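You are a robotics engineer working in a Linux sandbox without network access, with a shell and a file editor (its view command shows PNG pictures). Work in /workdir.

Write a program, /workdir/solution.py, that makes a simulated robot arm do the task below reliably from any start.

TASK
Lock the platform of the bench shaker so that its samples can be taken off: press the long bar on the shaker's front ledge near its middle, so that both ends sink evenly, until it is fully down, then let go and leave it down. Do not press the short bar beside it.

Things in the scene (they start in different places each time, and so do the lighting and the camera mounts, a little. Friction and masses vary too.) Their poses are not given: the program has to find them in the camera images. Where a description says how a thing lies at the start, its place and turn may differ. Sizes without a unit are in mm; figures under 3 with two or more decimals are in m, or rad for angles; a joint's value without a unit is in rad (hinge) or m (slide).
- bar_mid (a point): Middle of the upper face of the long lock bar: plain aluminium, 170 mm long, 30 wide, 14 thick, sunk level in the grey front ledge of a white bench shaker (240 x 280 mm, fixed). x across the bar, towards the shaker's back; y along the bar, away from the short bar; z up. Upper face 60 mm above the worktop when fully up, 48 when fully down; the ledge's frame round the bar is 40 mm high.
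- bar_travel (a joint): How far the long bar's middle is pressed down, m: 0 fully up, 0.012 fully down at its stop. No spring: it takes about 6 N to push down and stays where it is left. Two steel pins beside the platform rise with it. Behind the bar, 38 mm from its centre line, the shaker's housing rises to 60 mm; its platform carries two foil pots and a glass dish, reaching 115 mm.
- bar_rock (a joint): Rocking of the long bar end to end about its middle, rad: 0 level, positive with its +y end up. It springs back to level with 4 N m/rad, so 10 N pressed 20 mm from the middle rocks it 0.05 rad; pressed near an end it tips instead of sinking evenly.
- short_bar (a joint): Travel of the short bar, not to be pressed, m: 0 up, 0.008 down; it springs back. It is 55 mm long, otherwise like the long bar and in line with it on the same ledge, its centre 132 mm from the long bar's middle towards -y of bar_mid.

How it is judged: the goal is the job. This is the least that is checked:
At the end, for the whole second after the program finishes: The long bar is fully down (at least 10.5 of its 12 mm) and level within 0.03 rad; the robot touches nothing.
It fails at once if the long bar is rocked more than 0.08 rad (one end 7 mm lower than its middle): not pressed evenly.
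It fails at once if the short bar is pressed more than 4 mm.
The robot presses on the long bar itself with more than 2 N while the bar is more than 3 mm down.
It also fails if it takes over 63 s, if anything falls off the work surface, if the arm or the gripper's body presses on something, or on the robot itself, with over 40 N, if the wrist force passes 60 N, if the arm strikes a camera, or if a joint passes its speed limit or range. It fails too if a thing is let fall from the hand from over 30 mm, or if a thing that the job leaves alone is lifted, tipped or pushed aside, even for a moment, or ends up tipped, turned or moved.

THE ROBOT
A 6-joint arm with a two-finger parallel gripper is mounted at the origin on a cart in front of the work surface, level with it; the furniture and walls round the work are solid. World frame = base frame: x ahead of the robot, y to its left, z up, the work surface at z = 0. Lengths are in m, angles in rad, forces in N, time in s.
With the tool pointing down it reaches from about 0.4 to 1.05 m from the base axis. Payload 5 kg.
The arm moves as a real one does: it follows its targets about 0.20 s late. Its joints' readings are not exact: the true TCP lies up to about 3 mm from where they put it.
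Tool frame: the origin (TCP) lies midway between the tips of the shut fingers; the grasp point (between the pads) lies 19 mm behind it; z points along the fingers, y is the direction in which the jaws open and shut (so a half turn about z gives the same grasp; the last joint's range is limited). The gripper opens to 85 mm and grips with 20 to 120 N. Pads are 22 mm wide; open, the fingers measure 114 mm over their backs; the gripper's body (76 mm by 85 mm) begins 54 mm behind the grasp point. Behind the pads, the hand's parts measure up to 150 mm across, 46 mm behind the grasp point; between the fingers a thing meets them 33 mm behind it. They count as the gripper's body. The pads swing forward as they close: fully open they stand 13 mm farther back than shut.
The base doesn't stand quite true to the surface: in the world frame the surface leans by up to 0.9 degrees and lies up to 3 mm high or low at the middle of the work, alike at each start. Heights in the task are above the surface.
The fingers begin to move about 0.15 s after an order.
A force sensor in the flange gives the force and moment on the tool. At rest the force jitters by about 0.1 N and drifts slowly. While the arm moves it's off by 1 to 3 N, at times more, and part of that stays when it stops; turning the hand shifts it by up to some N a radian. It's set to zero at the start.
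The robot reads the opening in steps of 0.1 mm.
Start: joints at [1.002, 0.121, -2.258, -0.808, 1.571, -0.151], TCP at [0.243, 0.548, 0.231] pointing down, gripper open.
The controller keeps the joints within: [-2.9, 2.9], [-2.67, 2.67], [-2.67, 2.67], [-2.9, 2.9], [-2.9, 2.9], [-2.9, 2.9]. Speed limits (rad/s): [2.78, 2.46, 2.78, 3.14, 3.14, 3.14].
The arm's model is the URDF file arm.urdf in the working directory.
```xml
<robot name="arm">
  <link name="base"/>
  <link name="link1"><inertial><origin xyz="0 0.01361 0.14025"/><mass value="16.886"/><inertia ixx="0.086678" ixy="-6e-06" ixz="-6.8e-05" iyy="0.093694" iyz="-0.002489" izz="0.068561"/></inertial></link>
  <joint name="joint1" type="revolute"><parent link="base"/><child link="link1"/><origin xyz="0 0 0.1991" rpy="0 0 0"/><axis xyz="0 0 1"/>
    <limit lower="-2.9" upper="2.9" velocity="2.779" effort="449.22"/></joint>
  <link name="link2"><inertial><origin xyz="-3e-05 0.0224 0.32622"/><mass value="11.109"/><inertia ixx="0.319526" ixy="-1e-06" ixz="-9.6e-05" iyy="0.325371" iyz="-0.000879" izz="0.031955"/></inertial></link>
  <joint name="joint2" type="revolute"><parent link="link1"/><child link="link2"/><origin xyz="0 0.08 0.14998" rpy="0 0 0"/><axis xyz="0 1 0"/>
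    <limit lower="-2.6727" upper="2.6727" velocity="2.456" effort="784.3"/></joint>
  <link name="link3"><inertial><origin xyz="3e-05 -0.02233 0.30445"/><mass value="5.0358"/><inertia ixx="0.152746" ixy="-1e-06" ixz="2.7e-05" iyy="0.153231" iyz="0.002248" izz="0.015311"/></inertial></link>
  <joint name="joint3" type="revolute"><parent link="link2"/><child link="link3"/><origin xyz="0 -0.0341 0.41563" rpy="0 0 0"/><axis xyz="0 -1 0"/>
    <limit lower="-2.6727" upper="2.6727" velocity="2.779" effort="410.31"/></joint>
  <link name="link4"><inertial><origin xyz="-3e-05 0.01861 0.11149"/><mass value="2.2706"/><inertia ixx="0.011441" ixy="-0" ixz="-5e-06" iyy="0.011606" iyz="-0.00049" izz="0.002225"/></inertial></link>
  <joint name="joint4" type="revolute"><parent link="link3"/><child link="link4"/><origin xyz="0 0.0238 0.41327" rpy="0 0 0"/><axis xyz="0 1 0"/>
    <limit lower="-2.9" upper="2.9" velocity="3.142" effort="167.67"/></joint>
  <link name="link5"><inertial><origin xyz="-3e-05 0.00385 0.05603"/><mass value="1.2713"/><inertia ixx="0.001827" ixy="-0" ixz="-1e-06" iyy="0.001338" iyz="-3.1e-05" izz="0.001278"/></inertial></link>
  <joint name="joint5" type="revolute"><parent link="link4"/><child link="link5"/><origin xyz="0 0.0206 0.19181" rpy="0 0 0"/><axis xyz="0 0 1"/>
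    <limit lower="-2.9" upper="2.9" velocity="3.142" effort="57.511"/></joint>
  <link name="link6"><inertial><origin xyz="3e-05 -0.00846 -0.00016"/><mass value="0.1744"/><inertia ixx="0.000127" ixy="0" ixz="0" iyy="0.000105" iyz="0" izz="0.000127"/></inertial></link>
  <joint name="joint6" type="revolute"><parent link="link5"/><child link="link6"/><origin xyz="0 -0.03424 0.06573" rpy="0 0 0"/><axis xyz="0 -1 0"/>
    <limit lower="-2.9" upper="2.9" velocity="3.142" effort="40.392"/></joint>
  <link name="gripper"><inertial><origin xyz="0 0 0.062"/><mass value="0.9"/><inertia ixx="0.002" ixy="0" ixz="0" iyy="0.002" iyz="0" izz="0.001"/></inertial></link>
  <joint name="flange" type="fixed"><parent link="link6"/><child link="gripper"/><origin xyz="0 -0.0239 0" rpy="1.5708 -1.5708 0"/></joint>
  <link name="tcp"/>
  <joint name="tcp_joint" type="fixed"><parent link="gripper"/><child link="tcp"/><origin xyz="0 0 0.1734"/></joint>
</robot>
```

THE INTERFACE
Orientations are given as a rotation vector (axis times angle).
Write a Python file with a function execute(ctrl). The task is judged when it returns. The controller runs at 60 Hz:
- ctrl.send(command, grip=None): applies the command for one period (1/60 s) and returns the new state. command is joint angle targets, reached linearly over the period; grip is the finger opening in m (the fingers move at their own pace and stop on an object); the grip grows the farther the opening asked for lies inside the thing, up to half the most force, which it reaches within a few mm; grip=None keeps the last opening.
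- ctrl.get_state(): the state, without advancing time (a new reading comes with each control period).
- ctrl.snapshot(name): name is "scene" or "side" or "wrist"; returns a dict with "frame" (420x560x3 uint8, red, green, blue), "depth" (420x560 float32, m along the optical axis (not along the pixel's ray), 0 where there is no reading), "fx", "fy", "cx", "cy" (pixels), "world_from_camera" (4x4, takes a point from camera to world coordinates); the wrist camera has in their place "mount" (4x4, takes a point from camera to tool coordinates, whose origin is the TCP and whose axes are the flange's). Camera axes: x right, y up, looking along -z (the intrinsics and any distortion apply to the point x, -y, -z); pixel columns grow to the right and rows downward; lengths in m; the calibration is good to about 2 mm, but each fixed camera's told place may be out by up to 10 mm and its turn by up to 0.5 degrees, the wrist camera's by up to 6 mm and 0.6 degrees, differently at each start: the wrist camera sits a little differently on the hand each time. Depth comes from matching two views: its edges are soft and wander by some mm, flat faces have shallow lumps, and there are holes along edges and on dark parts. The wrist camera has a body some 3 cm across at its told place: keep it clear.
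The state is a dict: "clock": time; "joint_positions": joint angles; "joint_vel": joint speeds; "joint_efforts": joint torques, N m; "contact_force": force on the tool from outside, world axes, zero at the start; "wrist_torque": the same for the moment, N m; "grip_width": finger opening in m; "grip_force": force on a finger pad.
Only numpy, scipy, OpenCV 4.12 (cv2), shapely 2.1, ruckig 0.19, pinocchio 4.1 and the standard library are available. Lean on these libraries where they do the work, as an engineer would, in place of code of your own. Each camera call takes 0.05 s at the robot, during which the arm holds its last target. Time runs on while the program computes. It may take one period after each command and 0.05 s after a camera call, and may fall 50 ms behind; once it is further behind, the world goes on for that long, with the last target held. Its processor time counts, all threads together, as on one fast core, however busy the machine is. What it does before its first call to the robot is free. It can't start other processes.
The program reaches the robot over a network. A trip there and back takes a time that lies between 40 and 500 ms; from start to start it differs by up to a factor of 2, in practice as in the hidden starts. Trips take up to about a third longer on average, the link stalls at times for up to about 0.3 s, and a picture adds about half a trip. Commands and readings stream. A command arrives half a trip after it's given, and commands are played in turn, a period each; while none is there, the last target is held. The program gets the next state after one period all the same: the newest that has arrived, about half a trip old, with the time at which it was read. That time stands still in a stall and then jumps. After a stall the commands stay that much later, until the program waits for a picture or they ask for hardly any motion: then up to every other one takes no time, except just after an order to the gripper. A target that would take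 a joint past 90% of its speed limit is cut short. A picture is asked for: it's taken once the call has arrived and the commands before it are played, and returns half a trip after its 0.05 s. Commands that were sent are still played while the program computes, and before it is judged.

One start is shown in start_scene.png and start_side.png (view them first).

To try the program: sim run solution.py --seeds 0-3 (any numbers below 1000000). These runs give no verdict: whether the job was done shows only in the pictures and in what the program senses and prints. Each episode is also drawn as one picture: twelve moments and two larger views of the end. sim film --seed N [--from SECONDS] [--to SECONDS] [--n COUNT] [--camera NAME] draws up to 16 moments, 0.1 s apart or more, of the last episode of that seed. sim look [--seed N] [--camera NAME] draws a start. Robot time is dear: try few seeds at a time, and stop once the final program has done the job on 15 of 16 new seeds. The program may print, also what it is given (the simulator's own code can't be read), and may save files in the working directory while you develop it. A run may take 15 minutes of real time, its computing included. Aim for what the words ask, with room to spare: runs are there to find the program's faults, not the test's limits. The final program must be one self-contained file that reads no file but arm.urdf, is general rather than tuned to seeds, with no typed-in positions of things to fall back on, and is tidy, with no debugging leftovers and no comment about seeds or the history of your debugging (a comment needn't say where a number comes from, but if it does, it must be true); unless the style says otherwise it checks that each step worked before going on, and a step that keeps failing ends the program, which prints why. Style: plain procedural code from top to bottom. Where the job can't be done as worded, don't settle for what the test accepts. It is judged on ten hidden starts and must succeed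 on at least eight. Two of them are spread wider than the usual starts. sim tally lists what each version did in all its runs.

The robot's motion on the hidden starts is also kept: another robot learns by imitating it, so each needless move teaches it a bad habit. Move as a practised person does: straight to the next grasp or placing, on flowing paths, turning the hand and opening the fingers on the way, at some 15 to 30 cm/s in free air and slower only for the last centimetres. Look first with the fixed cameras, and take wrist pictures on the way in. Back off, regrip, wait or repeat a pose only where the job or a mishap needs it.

View /workdir/start_scene.png

View /workdir/start_side.png

```bash
cd /workdir; ls -la; sim --help; sim run --help; sim look --help; nproc; python3 -V
```

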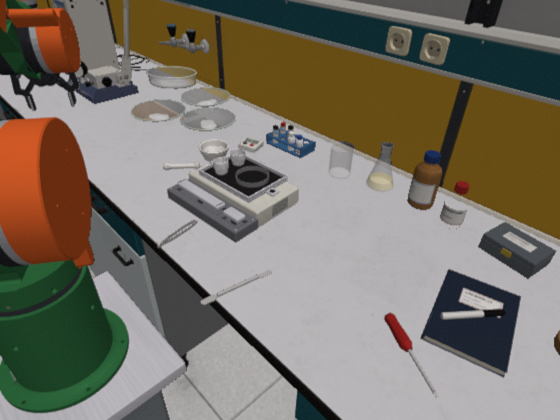

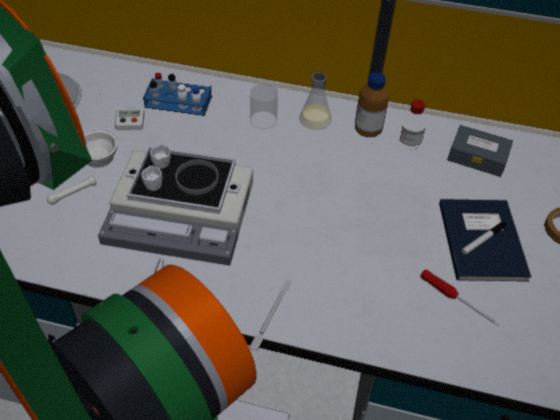

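```text
total 700
drwxr-xr-x  3 agent agent   4096 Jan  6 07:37 .
drwxr-xr-x 23 root  root    4096 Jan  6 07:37 ..
-rw-r--r--  1 agent agent   3063 Jan  1  1970 arm.urdf
drwxr-xr-x  2 agent agent   4096 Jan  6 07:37 pics
-rw-r--r--  1 agent agent 331690 Jan  1  1970 start_scene.png
-rw-r--r--  1 agent agent 368148 Jan  1  1970 start_side.png
usage: sim [-h] {run,look,film,tally} ...

positional arguments:
  {run,look,film,tally}

options:
  -h, --help            show this help message and exit
usage: sim run [-h] [--seeds SEEDS] [--film] program

positional arguments:
  program

options:
  -h, --help     show this help message and exit
  --seeds SEEDS
  --film
usage: sim look [-h] [--seed SEED] [--camera CAMERA]

options:
  -h, --help       show this help message and exit
  --seed SEED
  --camera CAMERA
4
Python 3.13.15
```

```bash
cd /workdir; mkdir -p dev data; cat > dev/cap.py <<'E'
import pickle, time, numpy as np
def execute(ctrl):
    s=ctrl.get_state(); print(s)
    d={'state':s}
    for n in ('scene','side','wrist'):
        d[n]=ctrl.snapshot(n); print(n, ctrl.get_state()['clock'], {k:(v if np.size(v)<20 else v.shape) for k,v in d[n].items()})
    pickle.dump(d,open('data/cap_%d.pkl'%int(time.time()*1000),'wb'))
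E
sim run dev/cap.py --seeds 0-3; ls data pics
```

```text
seed 0: ran (2.82 s)
  peaks (forces smoothed over 0.04 s; joint_speed as a share of its limit): {'wrist_N': 0.04, 'joint_speed': 0.0}
  printed:
    {'clock': 0.0, 'joint_positions': array([ 1.00188865,  0.12127602, -2.25865405, -0.80800238,  1.57079973,
           -0.1511167 ]), 'joint_vel': array([ 5.37430117e-04, -3.26418395e-04, -1.50603447e-03, -5.87733248e-04,
           -9.84526743e-04, -1.10342731e-05]), 'joint_efforts': array([ 5.12833660e-01, -5.39209947e+01,  3.14056600e+01, -8.38388150e+00,
           -5.79799159e-03,  1.96136645e-02]), 'contact_force': array([0., 0., 0.]), 'wrist_torque': array([-3.65708256e-05, -5.14563200e-04,  3.11264631e-04]), 'grip_force': 0.0, 'grip_width': 0.085358}
    scene 0.3583 {'frame': (420, 560, 3), 'depth': (420, 560), 'fx': 400.53103585978806, 'fy': 400.53103585978806, 'cx': 277.34468468438666, 'cy': 212.85521094912485, 'world_from_camera': array([[ 0.70636367,  0.42481587, -0.56619947, -0.02543306],
           [-0.70730781,  0.39232429, -0.58804534, -0.5822688 ],
           [-0.02767719,  0.81585117,  0.57759921,  0.62259321],
           [ 0.        ,  0.        ,  0.        ,  1.        ]])}
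    side 0.8583 {'frame': (420, 560, 3), 'depth': (420, 560), 'fx': 645.1939293189611, 'fy': 645.1939293189611, 'cx': 266.19548002450375, 'cy': 204.98435811499849, 'world_from_camera': array([[ 0.19937814,  0.72716009, -0.65687637, -0.36369563],
           [-0.97964286,  0.13189111, -0.15134266, -0.23412758],
           [-0.02341419,  0.67367866,  0.73865339,  1.05566448],
           [ 0.        ,  0.        ,  0.        ,  1.        ]])}
    wrist 1.3667 {'frame': (420, 560, 3), 'depth': (420, 560), 'fx': 435.1127974886731, 'fy': 435.1127974886731, 'cx': 282.83852551231337, 'cy': 209.5934902953052, 'mount': array([[ 8.05430312e-04,  9.65147275e-01,  2.61706110e-01,
             6.61842990e-02],
           [ 9.99999048e-01, -4.84163298e-04, -1.29206252e-03,
             9.89336063e-03],
           [-1.12032213e-03,  2.61706902e-01, -9.65146747e-01,
            -1.42007377e-01],
           [ 0.00000000e+00,  0.00000000e+00,  0.00000000e+00,
             1.00000000e+00]])}
seed 1: ran (3.07 s)
  peaks (forces smoothed over 0.04 s; joint_speed as a share of its limit): {'wrist_N': 0.04, 'joint_speed': 0.0}
  printed:
    {'clock': 0.0, 'joint_positions': array([ 1.00189647,  0.12128319, -2.25866495, -0.80801016,  1.57080194,
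           -0.15109603]), 'joint_vel': array([-0.00014472,  0.00015445, -0.00136054, -0.00021824,  0.00091369,
            0.00084969]), 'joint_efforts': array([ 5.23492661e-01, -5.39854496e+01,  3.14299876e+01, -8.37658191e+00,
            4.85179067e-02,  4.57253025e-02]), 'contact_force': array([0., 0., 0.]), 'wrist_torque': array([0.00596408, 0.00397582, 0.00224733]), 'grip_force': 0.0, 'grip_width': 0.085358}
    scene 0.4083 {'frame': (420, 560, 3), 'depth': (420, 560), 'fx': 400.53103585978806, 'fy': 400.53103585978806, 'cx': 277.34468468438666, 'cy': 212.85521094912485, 'world_from_camera': array([[ 0.71143532,  0.40266935, -0.57594893, -0.00751999],
           [-0.7027503 ,  0.40608129, -0.58415751, -0.56270747],
           [-0.00134024,  0.82033858,  0.57187658,  0.62180527],
           [ 0.        ,  0.        ,  0.        ,  1.        ]])}
    side 1.0 {'frame': (420, 560, 3), 'depth': (420, 560), 'fx': 645.1939293189611, 'fy': 645.1939293189611, 'cx': 266.19548002450375, 'cy': 204.98435811499849, 'world_from_camera': array([[ 0.19554023,  0.74432591, -0.63854753, -0.3462826 ],
           [-0.9806344 ,  0.14112247, -0.13579626, -0.22974955],
           [-0.01096327,  0.65273531,  0.75750672,  1.07959205],
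           [ 0.        ,  0.        ,  0.        ,  1.        ]])}
    wrist 1.5917 {'frame': (420, 560, 3), 'depth': (420, 560), 'fx': 435.1127974886731, 'fy': 435.1127974886731, 'cx': 282.83852551231337, 'cy': 209.5934902953052, 'mount': array([[ 8.05430312e-04,  9.65147275e-01,  2.61706110e-01,
             6.61847079e-02],
           [ 9.99999048e-01, -4.84163298e-04, -1.29206252e-03,
             9.88981479e-03],
           [-1.12032213e-03,  2.61706902e-01, -9.65146747e-01,
            -1.42010627e-01],
           [ 0.00000000e+00,  0.00000000e+00,  0.00000000e+00,
             1.00000000e+00]])}
seed 2: ran (2.77 s)
  peaks (forces smoothed over 0.04 s; joint_speed as a share of its limit): {'wrist_N': 0.04, 'joint_speed': 0.0}
  printed:
    {'clock': 0.0, 'joint_positions': array([ 1.00190699,  0.12128345, -2.25865992, -0.80800311,  1.57079344,
           -0.15108976]), 'joint_vel': array([-0.00026774, -0.00046144,  0.00010912,  0.00017873,  0.00043571,
           -0.00073638]), 'joint_efforts': array([ 5.13010237e-01, -5.40287769e+01,  3.14037392e+01, -8.38486138e+00,
           -1.33792769e-03, -3.54541193e-02]), 'contact_force': array([0., 0., 0.]), 'wrist_torque': array([-9.15553959e-05,  8.66450535e-04,  6.53384675e-04]), 'grip_force': 0.0, 'grip_width': 0.085358}
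    scene 0.35 {'frame': (420, 560, 3), 'depth': (420, 560), 'fx': 400.53103585978806, 'fy': 400.53103585978806, 'cx': 277.34468468438666, 'cy': 212.85521094912485, 'world_from_camera': array([[ 0.71499516,  0.40434425, -0.57033994, -0.03143412],
           [-0.69912216,  0.41722866, -0.58064485, -0.57938409],
           [ 0.00318176,  0.81389555,  0.5810025 ,  0.62717314],
           [ 0.        ,  0.        ,  0.        ,  1.        ]])}
    side 0.8333 {'frame': (420, 560, 3), 'depth': (420, 560), 'fx': 645.1939293189611, 'fy': 645.1939293189611, 'cx': 266.19548002450375, 'cy': 204.98435811499849, 'world_from_camera': array([[ 0.22957689,  0.71737622, -0.65777338, -0.34004762],
           [-0.97301141,  0.15298003, -0.17275965, -0.23230329],
           [-0.02330747,  0.67968263,  0.73313593,  1.07543851],
           [ 0.        ,  0.        ,  0.        ,  1.        ]])}
    wrist 1.325 {'frame': (420, 560, 3), 'depth': (420, 560), 'fx': 435.1127974886731, 'fy': 435.1127974886731, 'cx': 282.83852551231337, 'cy': 209.5934902953052, 'mount': array([[ 8.05430312e-04,  9.65147275e-01,  2.61706110e-01,
             6.61792379e-02],
           [ 9.99999048e-01, -4.84163298e-04, -1.29206252e-03,
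             9.88465118e-03],
           [-1.12032213e-03,  2.61706902e-01, -9.65146747e-01,
            -1.42013937e-01],
           [ 0.00000000e+00,  0.00000000e+00,  0.00000000e+00,
             1.00000000e+00]])}
seed 3: ran (2.54 s)
  peaks (forces smoothed over 0.04 s; joint_speed as a share of its limit): {'wrist_N': 0.04, 'joint_speed': 0.0}
  printed:
    {'clock': 0.0, 'joint_positions': array([ 1.0018994 ,  0.12128205, -2.25866773, -0.808004  ,  1.57081246,
           -0.15110015]), 'joint_vel': array([-0.00043019,  0.00047343, -0.00041022,  0.00037509, -0.00035688,
           -0.00050472]), 'joint_efforts': array([ 4.71870830e-01, -5.41015711e+01,  3.13926657e+01, -8.32971657e+00,
            2.18568363e-02, -7.09638133e-03]), 'contact_force': array([0., 0., 0.]), 'wrist_torque': array([-0.00469519,  0.0007354 ,  0.00357926]), 'grip_force': 0.0, 'grip_width': 0.085358}
    scene 0.2917 {'frame': (420, 560, 3), 'depth': (420, 560), 'fx': 400.53103585978806, 'fy': 400.53103585978806, 'cx': 277.34468468438666, 'cy': 212.85521094912485, 'world_from_camera': array([[ 0.7401354 ,  0.37011275, -0.56144113, -0.02063469],
           [-0.67192263,  0.44034237, -0.5954986 , -0.56684339],
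           [ 0.02682469,  0.81799459,  0.57460011,  0.6319588 ],
           [ 0.        ,  0.        ,  0.        ,  1.        ]])}
    side 0.7083 {'frame': (420, 560, 3), 'depth': (420, 560), 'fx': 645.1939293189611, 'fy': 645.1939293189611, 'cx': 266.19548002450375, 'cy': 204.98435811499849, 'world_from_camera': array([[ 0.26005915,  0.70830817, -0.65625359, -0.36437005],
           [-0.96534981,  0.20596059, -0.16024976, -0.23295108],
           [ 0.02165616,  0.6751887 ,  0.73732709,  1.07254095],
           [ 0.        ,  0.        ,  0.        ,  1.        ]])}
    wrist 1.125 {'frame': (420, 560, 3), 'depth': (420, 560), 'fx': 435.1127974886731, 'fy': 435.1127974886731, 'cx': 282.83852551231337, 'cy': 209.5934902953052, 'mount': array([[ 8.05430312e-04,  9.65147275e-01,  2.61706110e-01,
             6.61834635e-02],
           [ 9.99999048e-01, -4.84163298e-04, -1.29206252e-03,
             9.89078517e-03],
           [-1.12032213e-03,  2.61706902e-01, -9.65146747e-01,
            -1.42009453e-01],
           [ 0.00000000e+00,  0.00000000e+00,  0.00000000e+00,
             1.00000000e+00]])}
4 run
data:
cap_1799221053371.pkl
cap_1799221053407.pkl
cap_1799221053456.pkl
cap_1799221053608.pkl

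pics:
```

```bash
cd /workdir; cat > dev/v.py <<'E'
import pickle,glob,numpy as np,cv2
def cloud(s,T):
    d=s['depth'];v,u=np.indices(d.shape)
    p=np.stack([(u-s['cx'])/s['fx']*d,-(v-s['cy'])/s['fy']*d,-d],-1)
    return p@T[:3,:3].T+T[:3,3]
rows=[]
for f in sorted(glob.glob('data/cap*')):
    D=pickle.load(open(f,'rb'));r=[]
    for n in('scene','side'):
        s=D[n];P=cloud(s,s['world_from_camera'])
        h=cv2.applyColorMap(np.clip((P[...,2]+.02)/.12*255,0,255).astype('u1'),cv2.COLORMAP_TURBO);h[s['depth']==0]=0
        r+=[s['frame'][...,::-1],h]
    rows.append(np.hstack(r))
cv2.imwrite('pics/a.png',np.vstack(rows))
cv2.imwrite('pics/b.png',D['wrist']['frame'][...,::-1])
E
python3 dev/v.py
```

View /workdir/pics/a.png

View /workdir/pics/b.png

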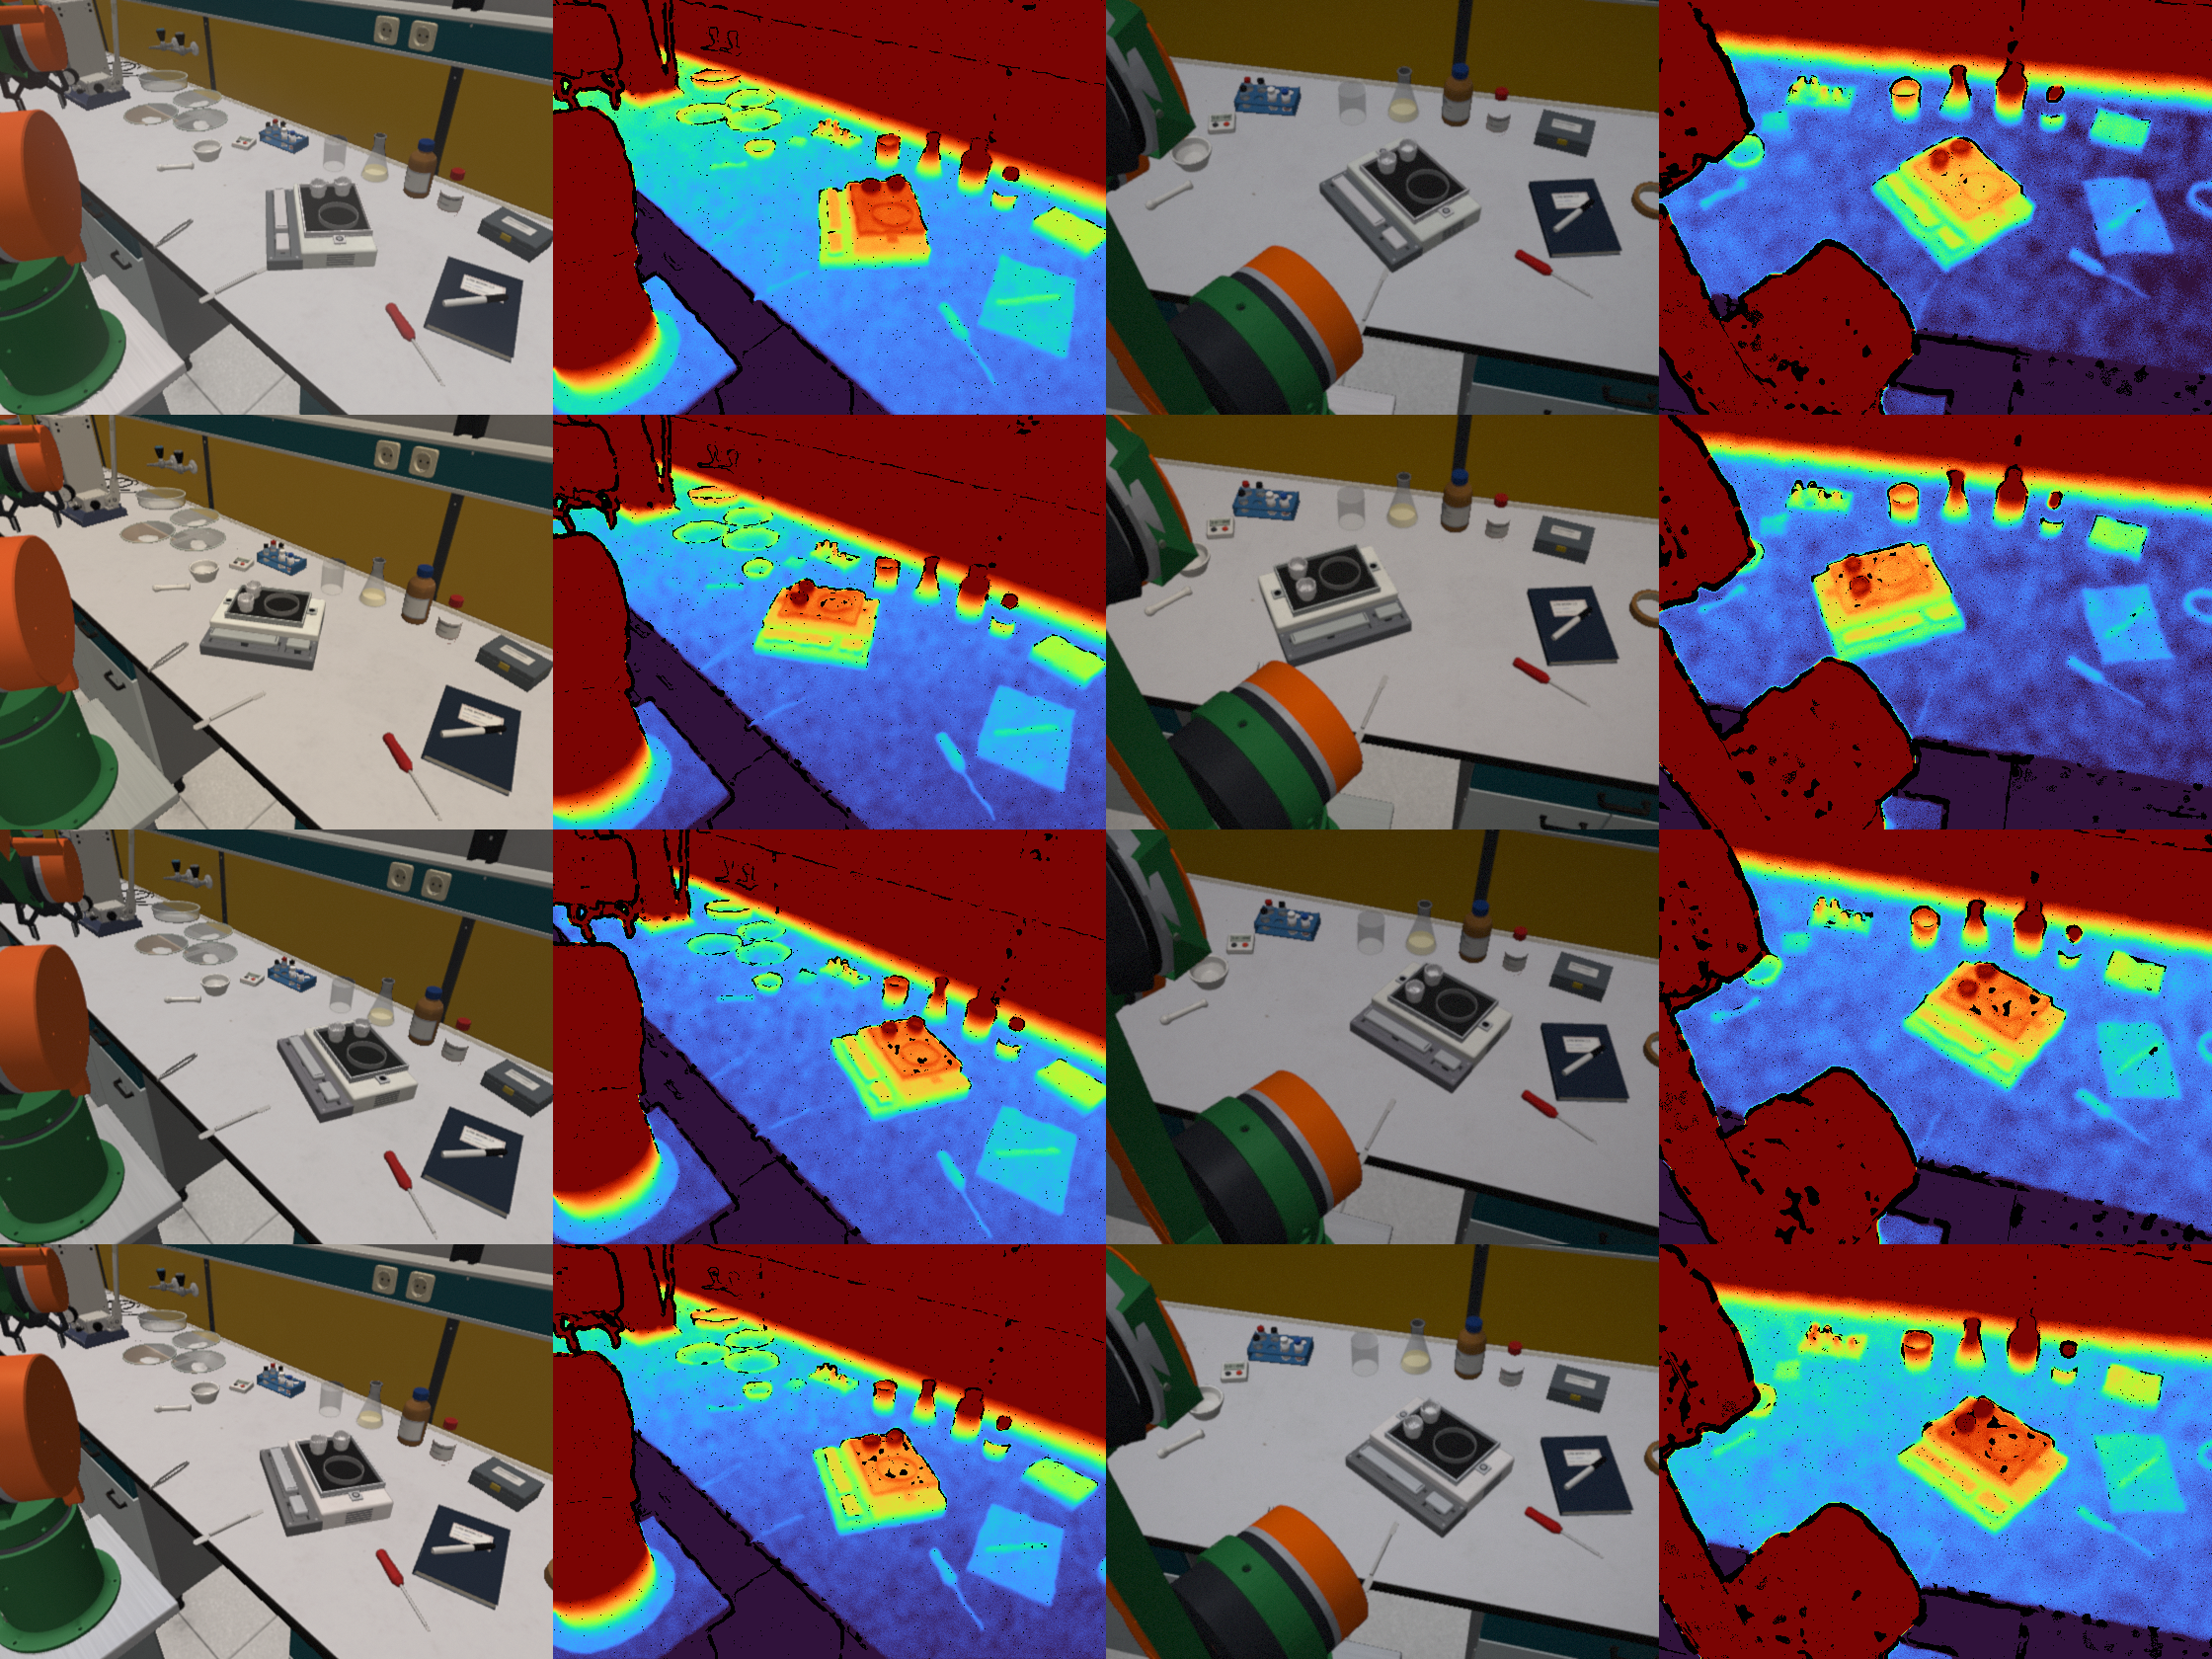

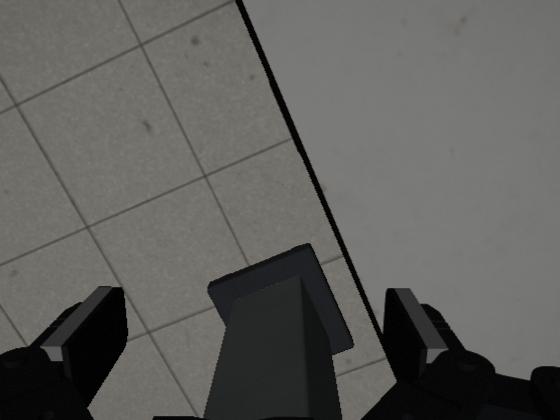

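```bash
cd /workdir; cat > dev/v2.py <<'E'
import pickle,glob,numpy as np,cv2
import pinocchio as pin
def cloud(s,T):
    d=s['depth'];v,u=np.indices(d.shape)
    p=np.stack([(u-s['cx'])/s['fx']*d,-(v-s['cy'])/s['fy']*d,-d],-1)
    return p@T[:3,:3].T+T[:3,3]
rows=[]
for f in sorted(glob.glob('data/cap*')):
    D=pickle.load(open(f,'rb'));r=[]
    for n in('scene','side'):
        s=D[n];P=cloud(s,s['world_from_camera'])[s['depth']>0];C=s['frame'][s['depth']>0]
        m=(P[:,0]>.3)&(P[:,0]<1.1)&(abs(P[:,1])<.5)&(P[:,2]<.2)&(P[:,2]>-.03)
        P=P[m];C=C[m];o=np.argsort(P[:,2]);P=P[o];C=C[o]
        i=((1.1-P[:,0])/.004).astype(int);j=((.5-P[:,1])/.004).astype(int)
        H=np.zeros((200,250),'u1');I=np.zeros((200,250,3),'u1')
        H[i,j]=np.clip((P[:,2]+.02)/.14*255,0,255);I[i,j]=C[:,::-1]
        r+=[I,cv2.applyColorMap(H,cv2.COLORMAP_TURBO)]
    rows.append(np.hstack(r))
cv2.imwrite('pics/a.png',cv2.resize(np.vstack(rows),None,fx=2,fy=2,interpolation=0))
m=pin.buildModelFromUrdf('arm.urdf');d=m.createData();pin.framesForwardKinematics(m,d,D['state']['joint_positions']);T=d.oMf[m.getFrameId('tcp')].homogeneous;print(T)
s=D['wrist'];P=cloud(s,T@s['mount'])
for uv in[(270,350),(260,270),(270,410),(450,100),(100,100),(110,300)]:print(uv,P[uv[1],uv[0]],s['depth'][uv[1],uv[0]])
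E
python3 dev/v2.py
```

View /workdir/pics/a.png

```text
[[ 4.05753297e-01  9.13982429e-01 -6.17157538e-04  2.43242629e-01]
 [ 9.13981937e-01 -4.05753730e-01 -9.63835997e-04  5.48048380e-01]
 [-1.13134314e-03 -1.72991208e-04 -9.99999345e-01  2.30739391e-01]
 [ 0.00000000e+00  0.00000000e+00  0.00000000e+00  1.00000000e+00]]
(270, 350) [ 0.03270059  0.11560611 -0.46577414] 0.952703
(260, 270) [ 0.01473915  0.16973491 -0.80852798] 1.2722799
(270, 410) [ 0.03692249  0.11261586 -0.28122442] 0.7749139
(450, 100) [4.03605658e-01 5.41741400e-01 1.41099809e-04] 0.36144683
(100, 100) [-0.20663773  0.79302517 -0.90793926] 1.2415806
(110, 300) [0.27921712 0.60466115 0.37267665] 0.0
```

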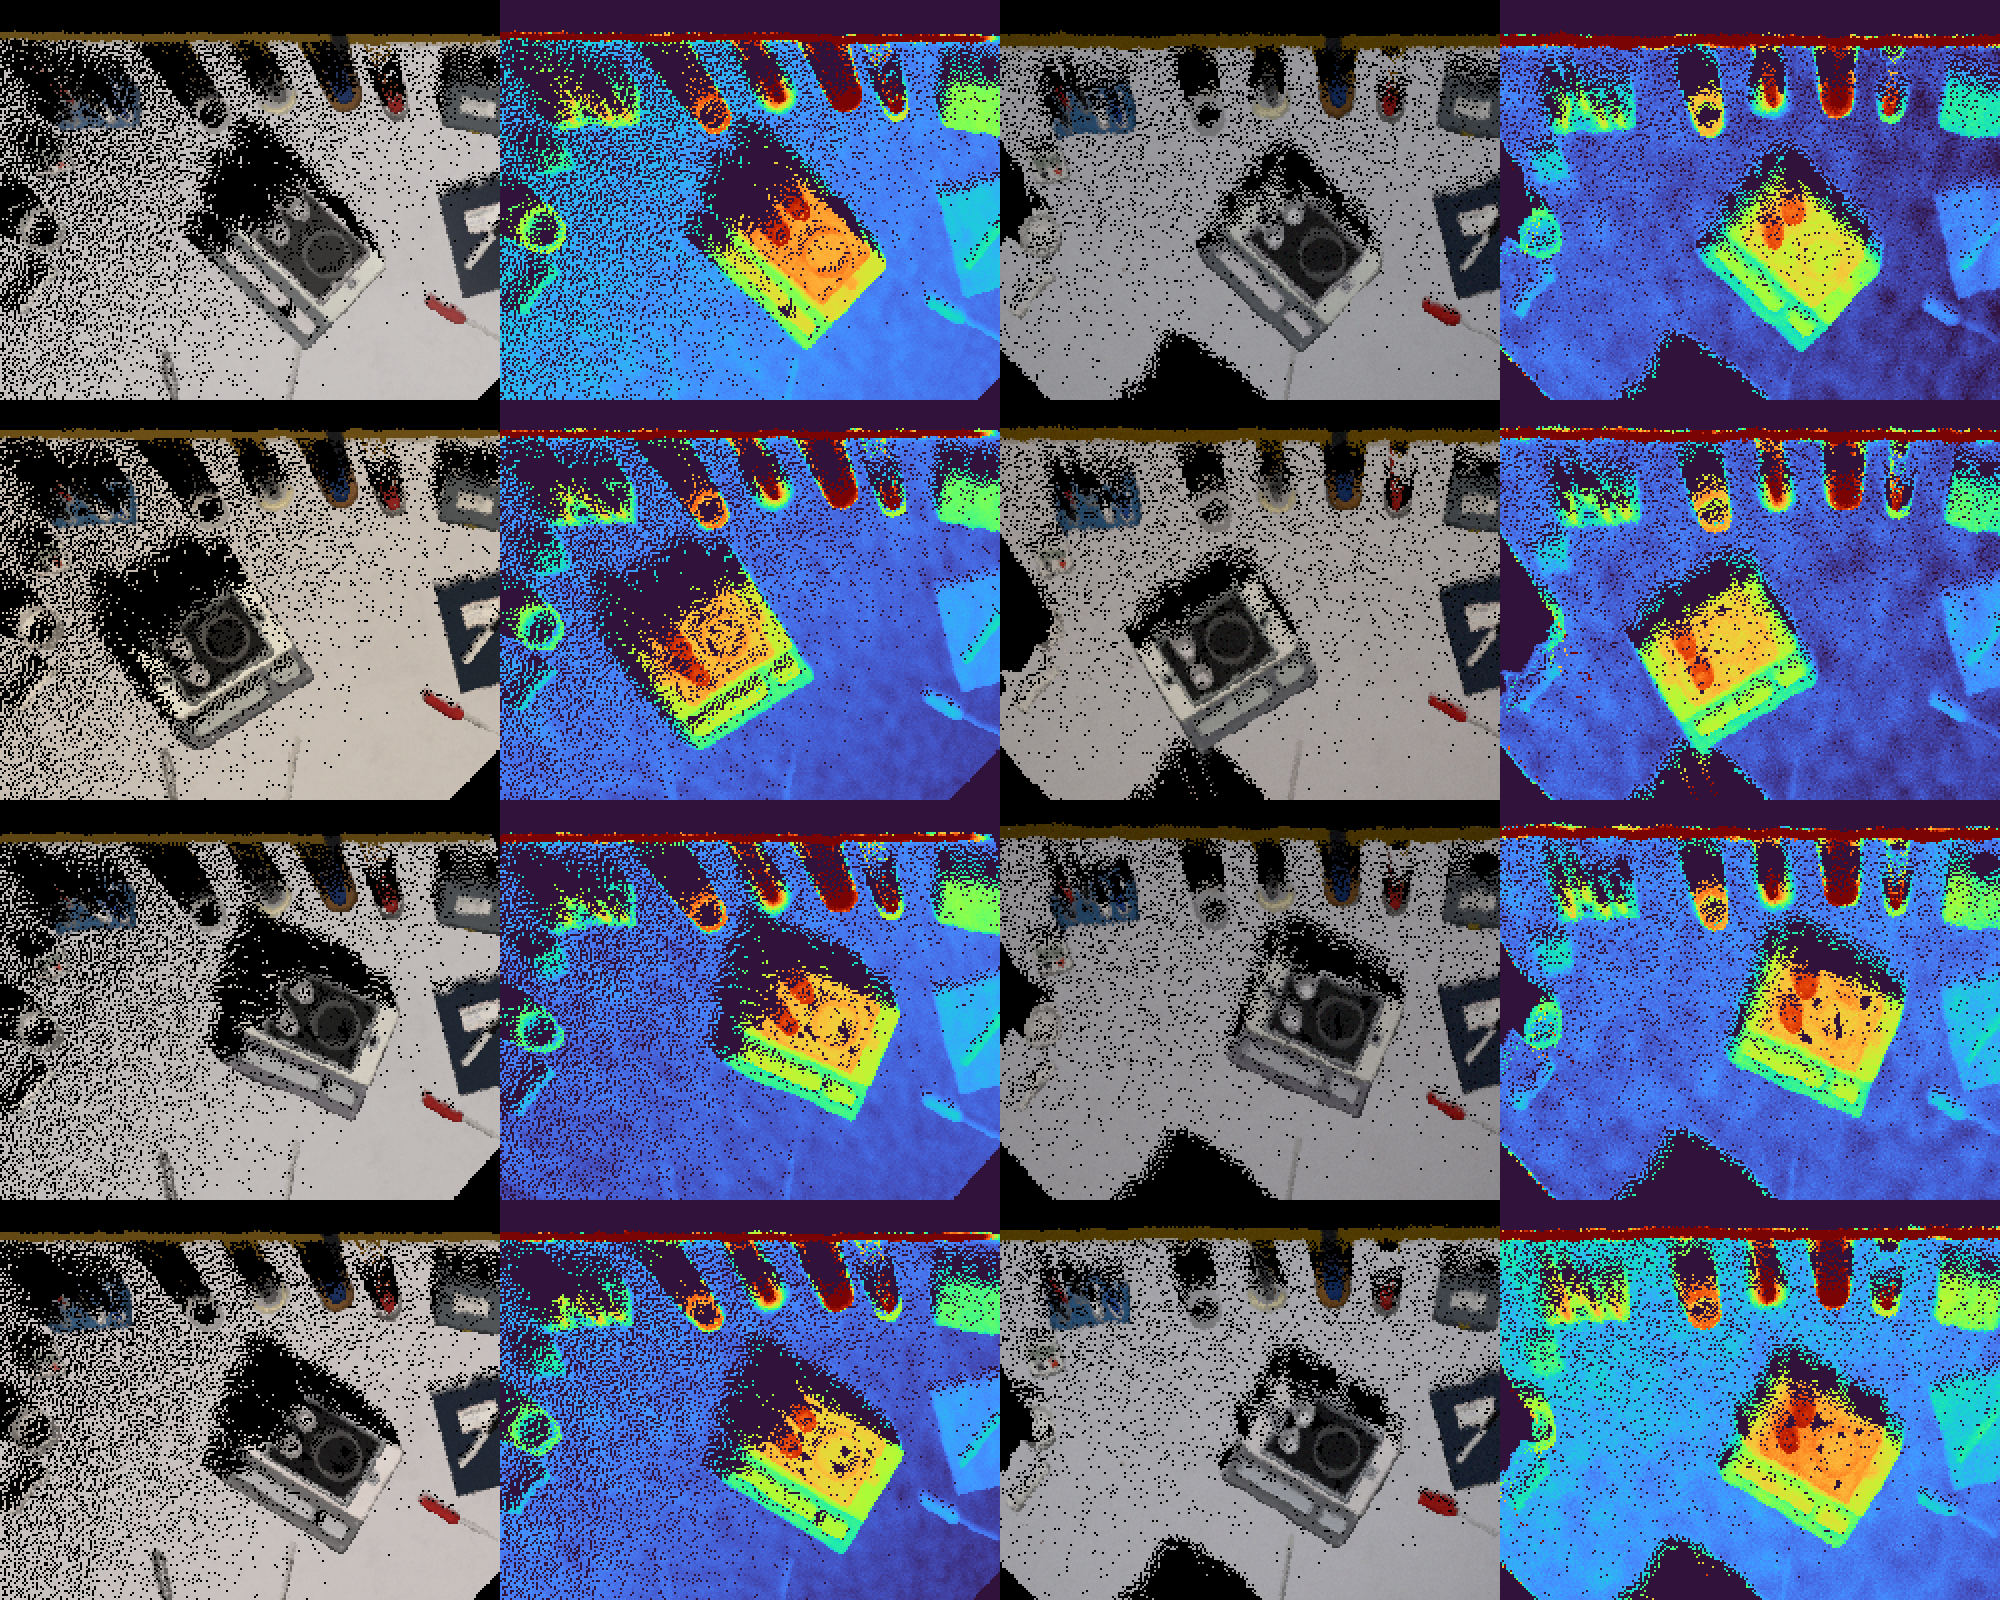

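```bash
cd /workdir; cat > dev/base.py <<'E'
import cv2
import numpy as np
import pinocchio as pin
from ruckig import InputParameter, Ruckig, Trajectory
from scipy.spatial.transform import Rotation

DT = 1 / 60
cv2.setNumThreads(1)
MODEL = pin.buildModelFromUrdf("arm.urdf")
DATA = MODEL.createData()
TCP = MODEL.getFrameId("tcp")
SHAKER = [(-0.034, 0.206, -0.178, 0.102, 0.040),
          (0.038, 0.206, -0.178, 0.102, 0.060),
          (0.055, 0.195, -0.138, 0.062, 0.082),
          (-0.015, 0.015, -0.085, 0.085, 0.060),
          (-0.015, 0.015, -0.1595, -0.1045, 0.060)]

def tool_pose(q):
    pin.framesForwardKinematics(MODEL, DATA, q)
    return DATA.oMf[TCP].homogeneous.copy()

def joints_for(position, yaw, q):
    c, s = np.cos(yaw), np.sin(yaw)
    goal = pin.SE3(np.array([[c, s, 0], [s, -c, 0], [0, 0, -1.0]]), np.asarray(position, float))
    for _ in range(100):
        pin.framesForwardKinematics(MODEL, DATA, q)
        error = pin.log6(DATA.oMf[TCP].actInv(goal)).vector
        if np.linalg.norm(error) < 1e-6:
            return q
        step = np.linalg.solve(pin.computeFrameJacobian(MODEL, DATA, q, TCP), error)
        q = q + step * min(1.0, 0.2 / np.abs(step).max())
    raise RuntimeError

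def cloud(shot, T):
    d = shot["depth"]
    v, u = np.indices(d.shape)
    p = np.stack([(u - shot["cx"]) / shot["fx"] * d, (shot["cy"] - v) / shot["fy"] * d, -d], -1)
    return p @ T[:3, :3].T + T[:3, 3]

def fit_plane(points, bands):
    A = np.c_[points[:, :2], np.ones(len(points))]
    plane = np.array([0, 0, np.median(points[:, 2])])
    for band in bands:
        near = np.abs(A @ plane - points[:, 2]) < band
        plane = np.linalg.lstsq(A[near], points[near, 2], rcond=None)[0]
    return plane

def above_worktop(shot):
    p = cloud(shot, shot["world_from_camera"])[shot["depth"] > 0]
    p = p[(p[:, 0] > 0.2) & (np.hypot(p[:, 0], p[:, 1]) < 1.2) & (p[:, 2] > -0.04) & (p[:, 2] < 0.16)]
    plane = fit_plane(p[p[:, 2] < 0.04][::10], (0.02, 0.01, 0.005, 0.005))
    p[:, 2] -= p[:, :2] @ plane[:2] + plane[2]
    return p

def shaker_height(x, y):
    h = np.zeros(x.shape, np.float32)
    for x0, x1, y0, y1, top in SHAKER:
        h[(x > x0) & (x < x1) & (y > y0) & (y < y1)] = top
    return h

CELL=0.006
def make_templates():
    x, y = (np.indices((71, 71)) - 35) * CELL
    out=[]
    for yaw in np.radians(np.arange(-180,180,4)):
        c,s=np.cos(yaw),np.sin(yaw)
        bx,by=c*x+s*y+0.086,-s*x+c*y-0.038
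        out.append((yaw,shaker_height(bx,by),((abs(bx-0.086)<0.145)&(abs(by+0.038)<0.165)).astype('f4')))
    return out
TEMPL=make_templates()
def coarse(p):
    n=(180,300);org=np.array([0.15,-0.9])
    ij=np.round((p[:,:2]-org)/CELL).astype(int);ok=((ij>=0)&(ij<n)).all(1)
    H=np.full(n,-1,'f4');np.maximum.at(H,tuple(ij[ok].T),p[ok,2].astype('f4'))
    seen=(H>-1).astype('f4');H=np.clip(H,0,0.085)*seen
    best=[]
    for yaw,t,m in TEMPL:
        a=cv2.matchTemplate(H,2*t*m,cv2.TM_CCORR)-cv2.matchTemplate(seen,t*t*m,cv2.TM_CCORR)
        a-=cv2.matchTemplate(H*H,m,cv2.TM_CCORR)
        i=np.unravel_index(a.argmax(),a.shape);best.append((a[i]/(t*t).sum(),yaw,org+(np.array(i)+35)*CELL))
    sc,yaw,ctr=max(best,key=lambda b:b[0])
    print([round(float(b[0]),2) for b in best[::3]])
    c,s=np.cos(yaw),np.sin(yaw)
    return ctr-np.array([[c,-s],[s,c]])@[0.086,-0.038],yaw,sc
E
cat > dev/t1.py <<'E'
import sys,glob,pickle,time;sys.path.insert(0,'dev')
from base import *
ims=[]
for f in sorted(glob.glob('data/cap*')):
    D=pickle.load(open(f,'rb'));t=time.time()
    ps=[above_worktop(D[n]) for n in('scene','side')];p=np.vstack(ps)
    xy,yaw,sc=coarse(p);print(xy,np.degrees(yaw),sc,time.time()-t)
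    c,s=np.cos(yaw),np.sin(yaw);r=[]
    for p in ps:
        b=(p[:,:2]-xy)@np.array([[c,-s],[s,c]])
        i=((.25-b[:,0])/.003).astype(int);j=((.15-b[:,1])/.003).astype(int);m=(i>=0)&(i<110)&(j>=0)&(j<130)
        H=np.zeros((110,130));np.maximum.at(H,(i[m],j[m]),p[m,2]+.01)
        I=cv2.resize(cv2.applyColorMap(np.clip(H/.13*255,0,255).astype('u1'),cv2.COLORMAP_TURBO),None,fx=3,fy=3,interpolation=0)
        for x0,x1,y0,y1,_ in SHAKER: cv2.rectangle(I,(int((.15-y0)*1000),int((.25-x0)*1000)),(int((.15-y1)*1000),int((.25-x1)*1000)),(255,255,255))
        r.append(I)
    ims.append(np.vstack(r))
cv2.imwrite('pics/a.png',np.hstack(ims))
E
python3 dev/t1.py
```

View /workdir/pics/a.png

```text
[-0.19, -0.16, -0.13, -0.12, -0.1, -0.09, -0.1, -0.1, -0.1, -0.1, -0.11, -0.1, -0.11, -0.12, -0.14, -0.13, -0.12, -0.12, -0.13, -0.14, -0.14, -0.15, -0.16, -0.18, -0.18, -0.17, -0.16, -0.17, -0.18, -0.18]
[ 0.5465338  -0.00892447] -44.0 -0.08846911 0.18774676322937012
[-0.19, -0.17, -0.14, -0.13, -0.16, -0.15, -0.14, -0.13, -0.13, -0.15, -0.15, -0.15, -0.15, -0.15, -0.17, -0.17, -0.16, -0.12, -0.11, -0.14, -0.14, -0.15, -0.16, -0.19, -0.18, -0.16, -0.17, -0.18, -0.19, -0.19]
[0.48293093 0.04065277] 32.0 -0.106651865 0.18293023109436035
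[-0.18, -0.18, -0.16, -0.14, -0.13, -0.11, -0.11, -0.1, -0.1, -0.1, -0.09, -0.1, -0.11, -0.1, -0.12, -0.15, -0.15, -0.14, -0.16, -0.16, -0.16, -0.16, -0.18, -0.19, -0.19, -0.18, -0.17, -0.16, -0.14, -0.16]
[ 0.99741284 -0.59745344] -56.0 -0.090449244 0.1798555850982666
[-0.1, -0.09, -0.07, -0.06, -0.06, -0.05, -0.05, -0.05, -0.05, -0.05, -0.06, -0.07, -0.09, -0.1, -0.11, -0.12, -0.12, -0.13, -0.13, -0.12, -0.12, -0.12, -0.12, -0.12, -0.12, -0.12, -0.13, -0.14, -0.14, -0.12]
[ 0.41235644 -0.61190516] -100.0 -0.04862155 0.17174839973449707
```

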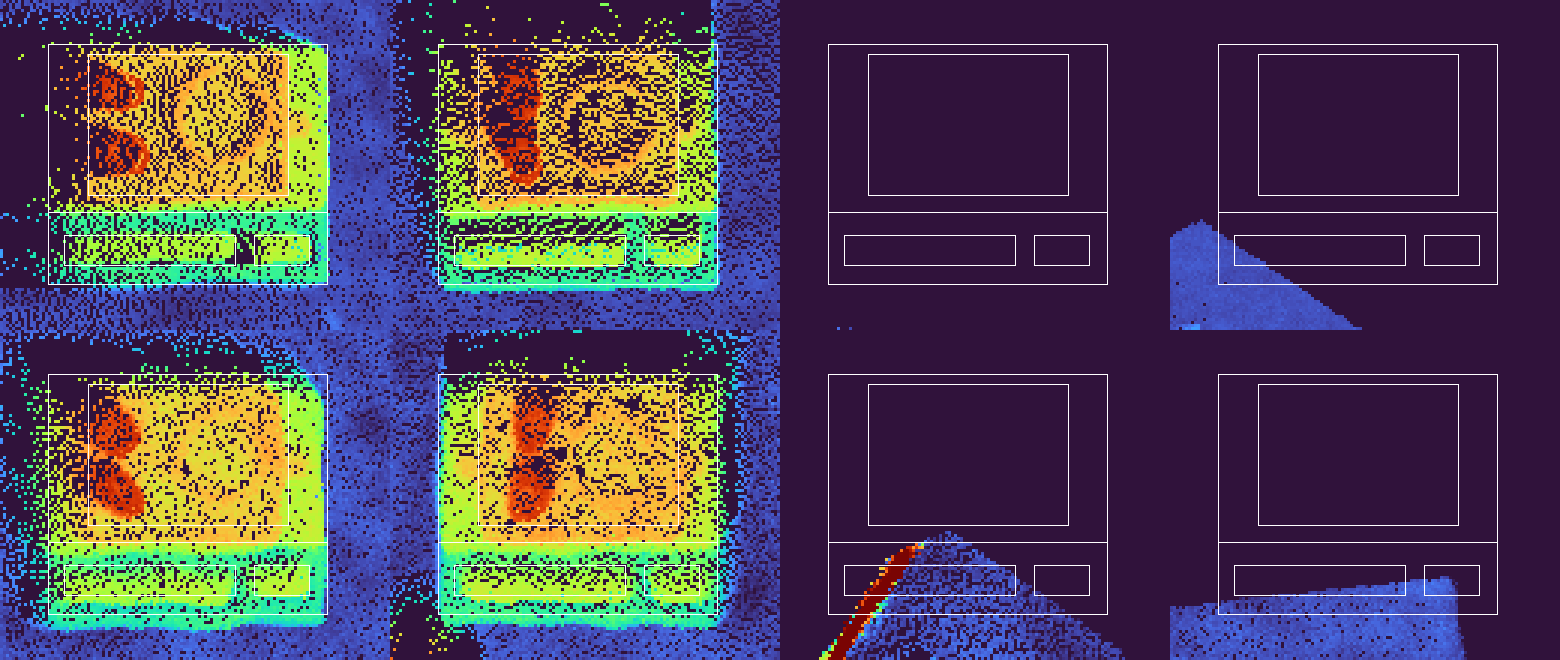

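```bash
cd /workdir; python3 - <<'E'
s=open('dev/base.py').read()
s=s[:s.index('CELL=0.006')]
s=s.replace("(-0.034, 0.206,","(-0.042, 0.198,").replace("(0.038, 0.206,","(0.038, 0.198,").replace("(0.055, 0.195, -0.138, 0.062, 0.082)","(0.050, 0.190, -0.138, 0.062, 0.080)")
s+='''CELL=0.006
LEVELS=np.array([0,.04,.06,.08],'f4')
CENTRE=np.array([0.078,-0.038])
def make_templates():
    x, y = (np.indices((71, 71)) - 35) * CELL
    out=[]
    for yaw in np.radians(np.arange(-180,180,4)):
        c,s=np.cos(yaw),np.sin(yaw)
        bx,by=c*x+s*y,-s*x+c*y
        m=(abs(bx)<0.14)&(abs(by)<0.16)
        t=(np.isclose(shaker_height(bx+CENTRE[0],by+CENTRE[1])[...,None],LEVELS)&m[...,None]).astype('f4')
        out.append((yaw,t/t.sum()))
    return out
TEMPL=make_templates()
def coarse(p):
    n=(180,300);org=np.array([0.15,-0.9])
    ij=np.round((p[:,:2]-org)/CELL).astype(int);ok=((ij>=0)&(ij<n)).all(1)
    k=np.ravel_multi_index(ij[ok].T,n);cnt=np.bincount(k,minlength=n[0]*n[1])
    H=np.where(cnt>0,np.bincount(k,p[ok,2],n[0]*n[1])/np.maximum(cnt,1),-1).reshape(n)
    E=np.exp(-0.5*((H[...,None]-LEVELS)/0.008)**2).astype('f4')
    best=[]
    for yaw,t in TEMPL:
        a=cv2.matchTemplate(E,t,cv2.TM_CCORR)
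        i=np.unravel_index(a.argmax(),a.shape);best.append((a[i],yaw,org+(np.array(i)+35)*CELL))
    sc,yaw,ctr=max(best,key=lambda b:b[0])
    print([round(float(b[0]),2) for b in best[::2]])
    c,s=np.cos(yaw),np.sin(yaw)
    return ctr-np.array([[c,-s],[s,c]])@CENTRE,yaw,sc
'''
open('dev/base.py','w').write(s)
E
python3 dev/t1.py
cat dev/base.py > dev/p1.py; cat >> dev/p1.py <<'E'
import pickle,time
def execute(ctrl):
    D={n:ctrl.snapshot(n) for n in('scene','side')}
    xy,yaw,sc=coarse(np.vstack([above_worktop(D[n]) for n in('scene','side')]))
    print(xy,yaw,sc)
    q0=ctrl.get_state()['joint_positions'];q1=joints_for([*xy,0.15],yaw,q0)
    log=[]
    for t in np.linspace(0,1,220):
        s=t**3*(10-15*t+6*t*t);log.append((q0+s*(q1-q0),ctrl.send(q0+s*(q1-q0),0.0)))
    D['w0']=ctrl.snapshot('wrist');D['s0']=ctrl.get_state()
    for i in range(30):log.append((q1,ctrl.send(q1)))
    D['w1']=ctrl.snapshot('wrist');D['s1']=ctrl.get_state()
    D['log']=log;D['coarse']=(xy,yaw);D['q1']=q1
    print(D['s0'],D['s1'],q1)
    pickle.dump(D,open('data/hov_%d.pkl'%int(time.time()*1000),'wb'))
E
```

View /workdir/pics/a.png

```text
[0.37, 0.37, 0.37, 0.37, 0.36, 0.38, 0.39, 0.39, 0.39, 0.4, 0.4, 0.4, 0.41, 0.43, 0.44, 0.45, 0.49, 0.57, 0.53, 0.47, 0.46, 0.45, 0.44, 0.43, 0.44, 0.44, 0.44, 0.44, 0.44, 0.42, 0.39, 0.37, 0.37, 0.37, 0.38, 0.38, 0.39, 0.39, 0.4, 0.42, 0.42, 0.41, 0.39, 0.38, 0.38]
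[ 0.54628851 -0.00248173] -44.0 0.5697294 0.5664024353027344
[0.43, 0.45, 0.46, 0.49, 0.51, 0.49, 0.46, 0.44, 0.44, 0.43, 0.42, 0.42, 0.4, 0.39, 0.4, 0.41, 0.42, 0.41, 0.42, 0.43, 0.44, 0.46, 0.47, 0.49, 0.51, 0.53, 0.6, 0.6, 0.53, 0.5, 0.48, 0.47, 0.45, 0.44, 0.44, 0.42, 0.42, 0.41, 0.42, 0.4, 0.39, 0.4, 0.4, 0.41, 0.42]
[0.48371532 0.03889213] 32.0 0.61807096 0.559044361114502
[0.42, 0.42, 0.41, 0.4, 0.39, 0.4, 0.39, 0.39, 0.38, 0.4, 0.4, 0.4, 0.41, 0.42, 0.43, 0.44, 0.45, 0.47, 0.5, 0.57, 0.57, 0.51, 0.49, 0.47, 0.46, 0.45, 0.45, 0.45, 0.44, 0.44, 0.42, 0.41, 0.4, 0.39, 0.39, 0.4, 0.39, 0.4, 0.4, 0.41, 0.42, 0.44, 0.46, 0.45, 0.44]
[ 0.56819945 -0.06555981] -24.000000000000004 0.5863159 0.5525035858154297
[0.4, 0.4, 0.4, 0.39, 0.38, 0.38, 0.39, 0.4, 0.4, 0.39, 0.4, 0.41, 0.41, 0.43, 0.44, 0.45, 0.46, 0.49, 0.55, 0.58, 0.51, 0.48, 0.46, 0.45, 0.45, 0.44, 0.44, 0.44, 0.43, 0.44, 0.43, 0.4, 0.39, 0.38, 0.39, 0.4, 0.4, 0.41, 0.41, 0.43, 0.44, 0.45, 0.44, 0.43, 0.42]
[ 0.52398918 -0.05244047] -32.0 0.58353174 0.55535888671875
```

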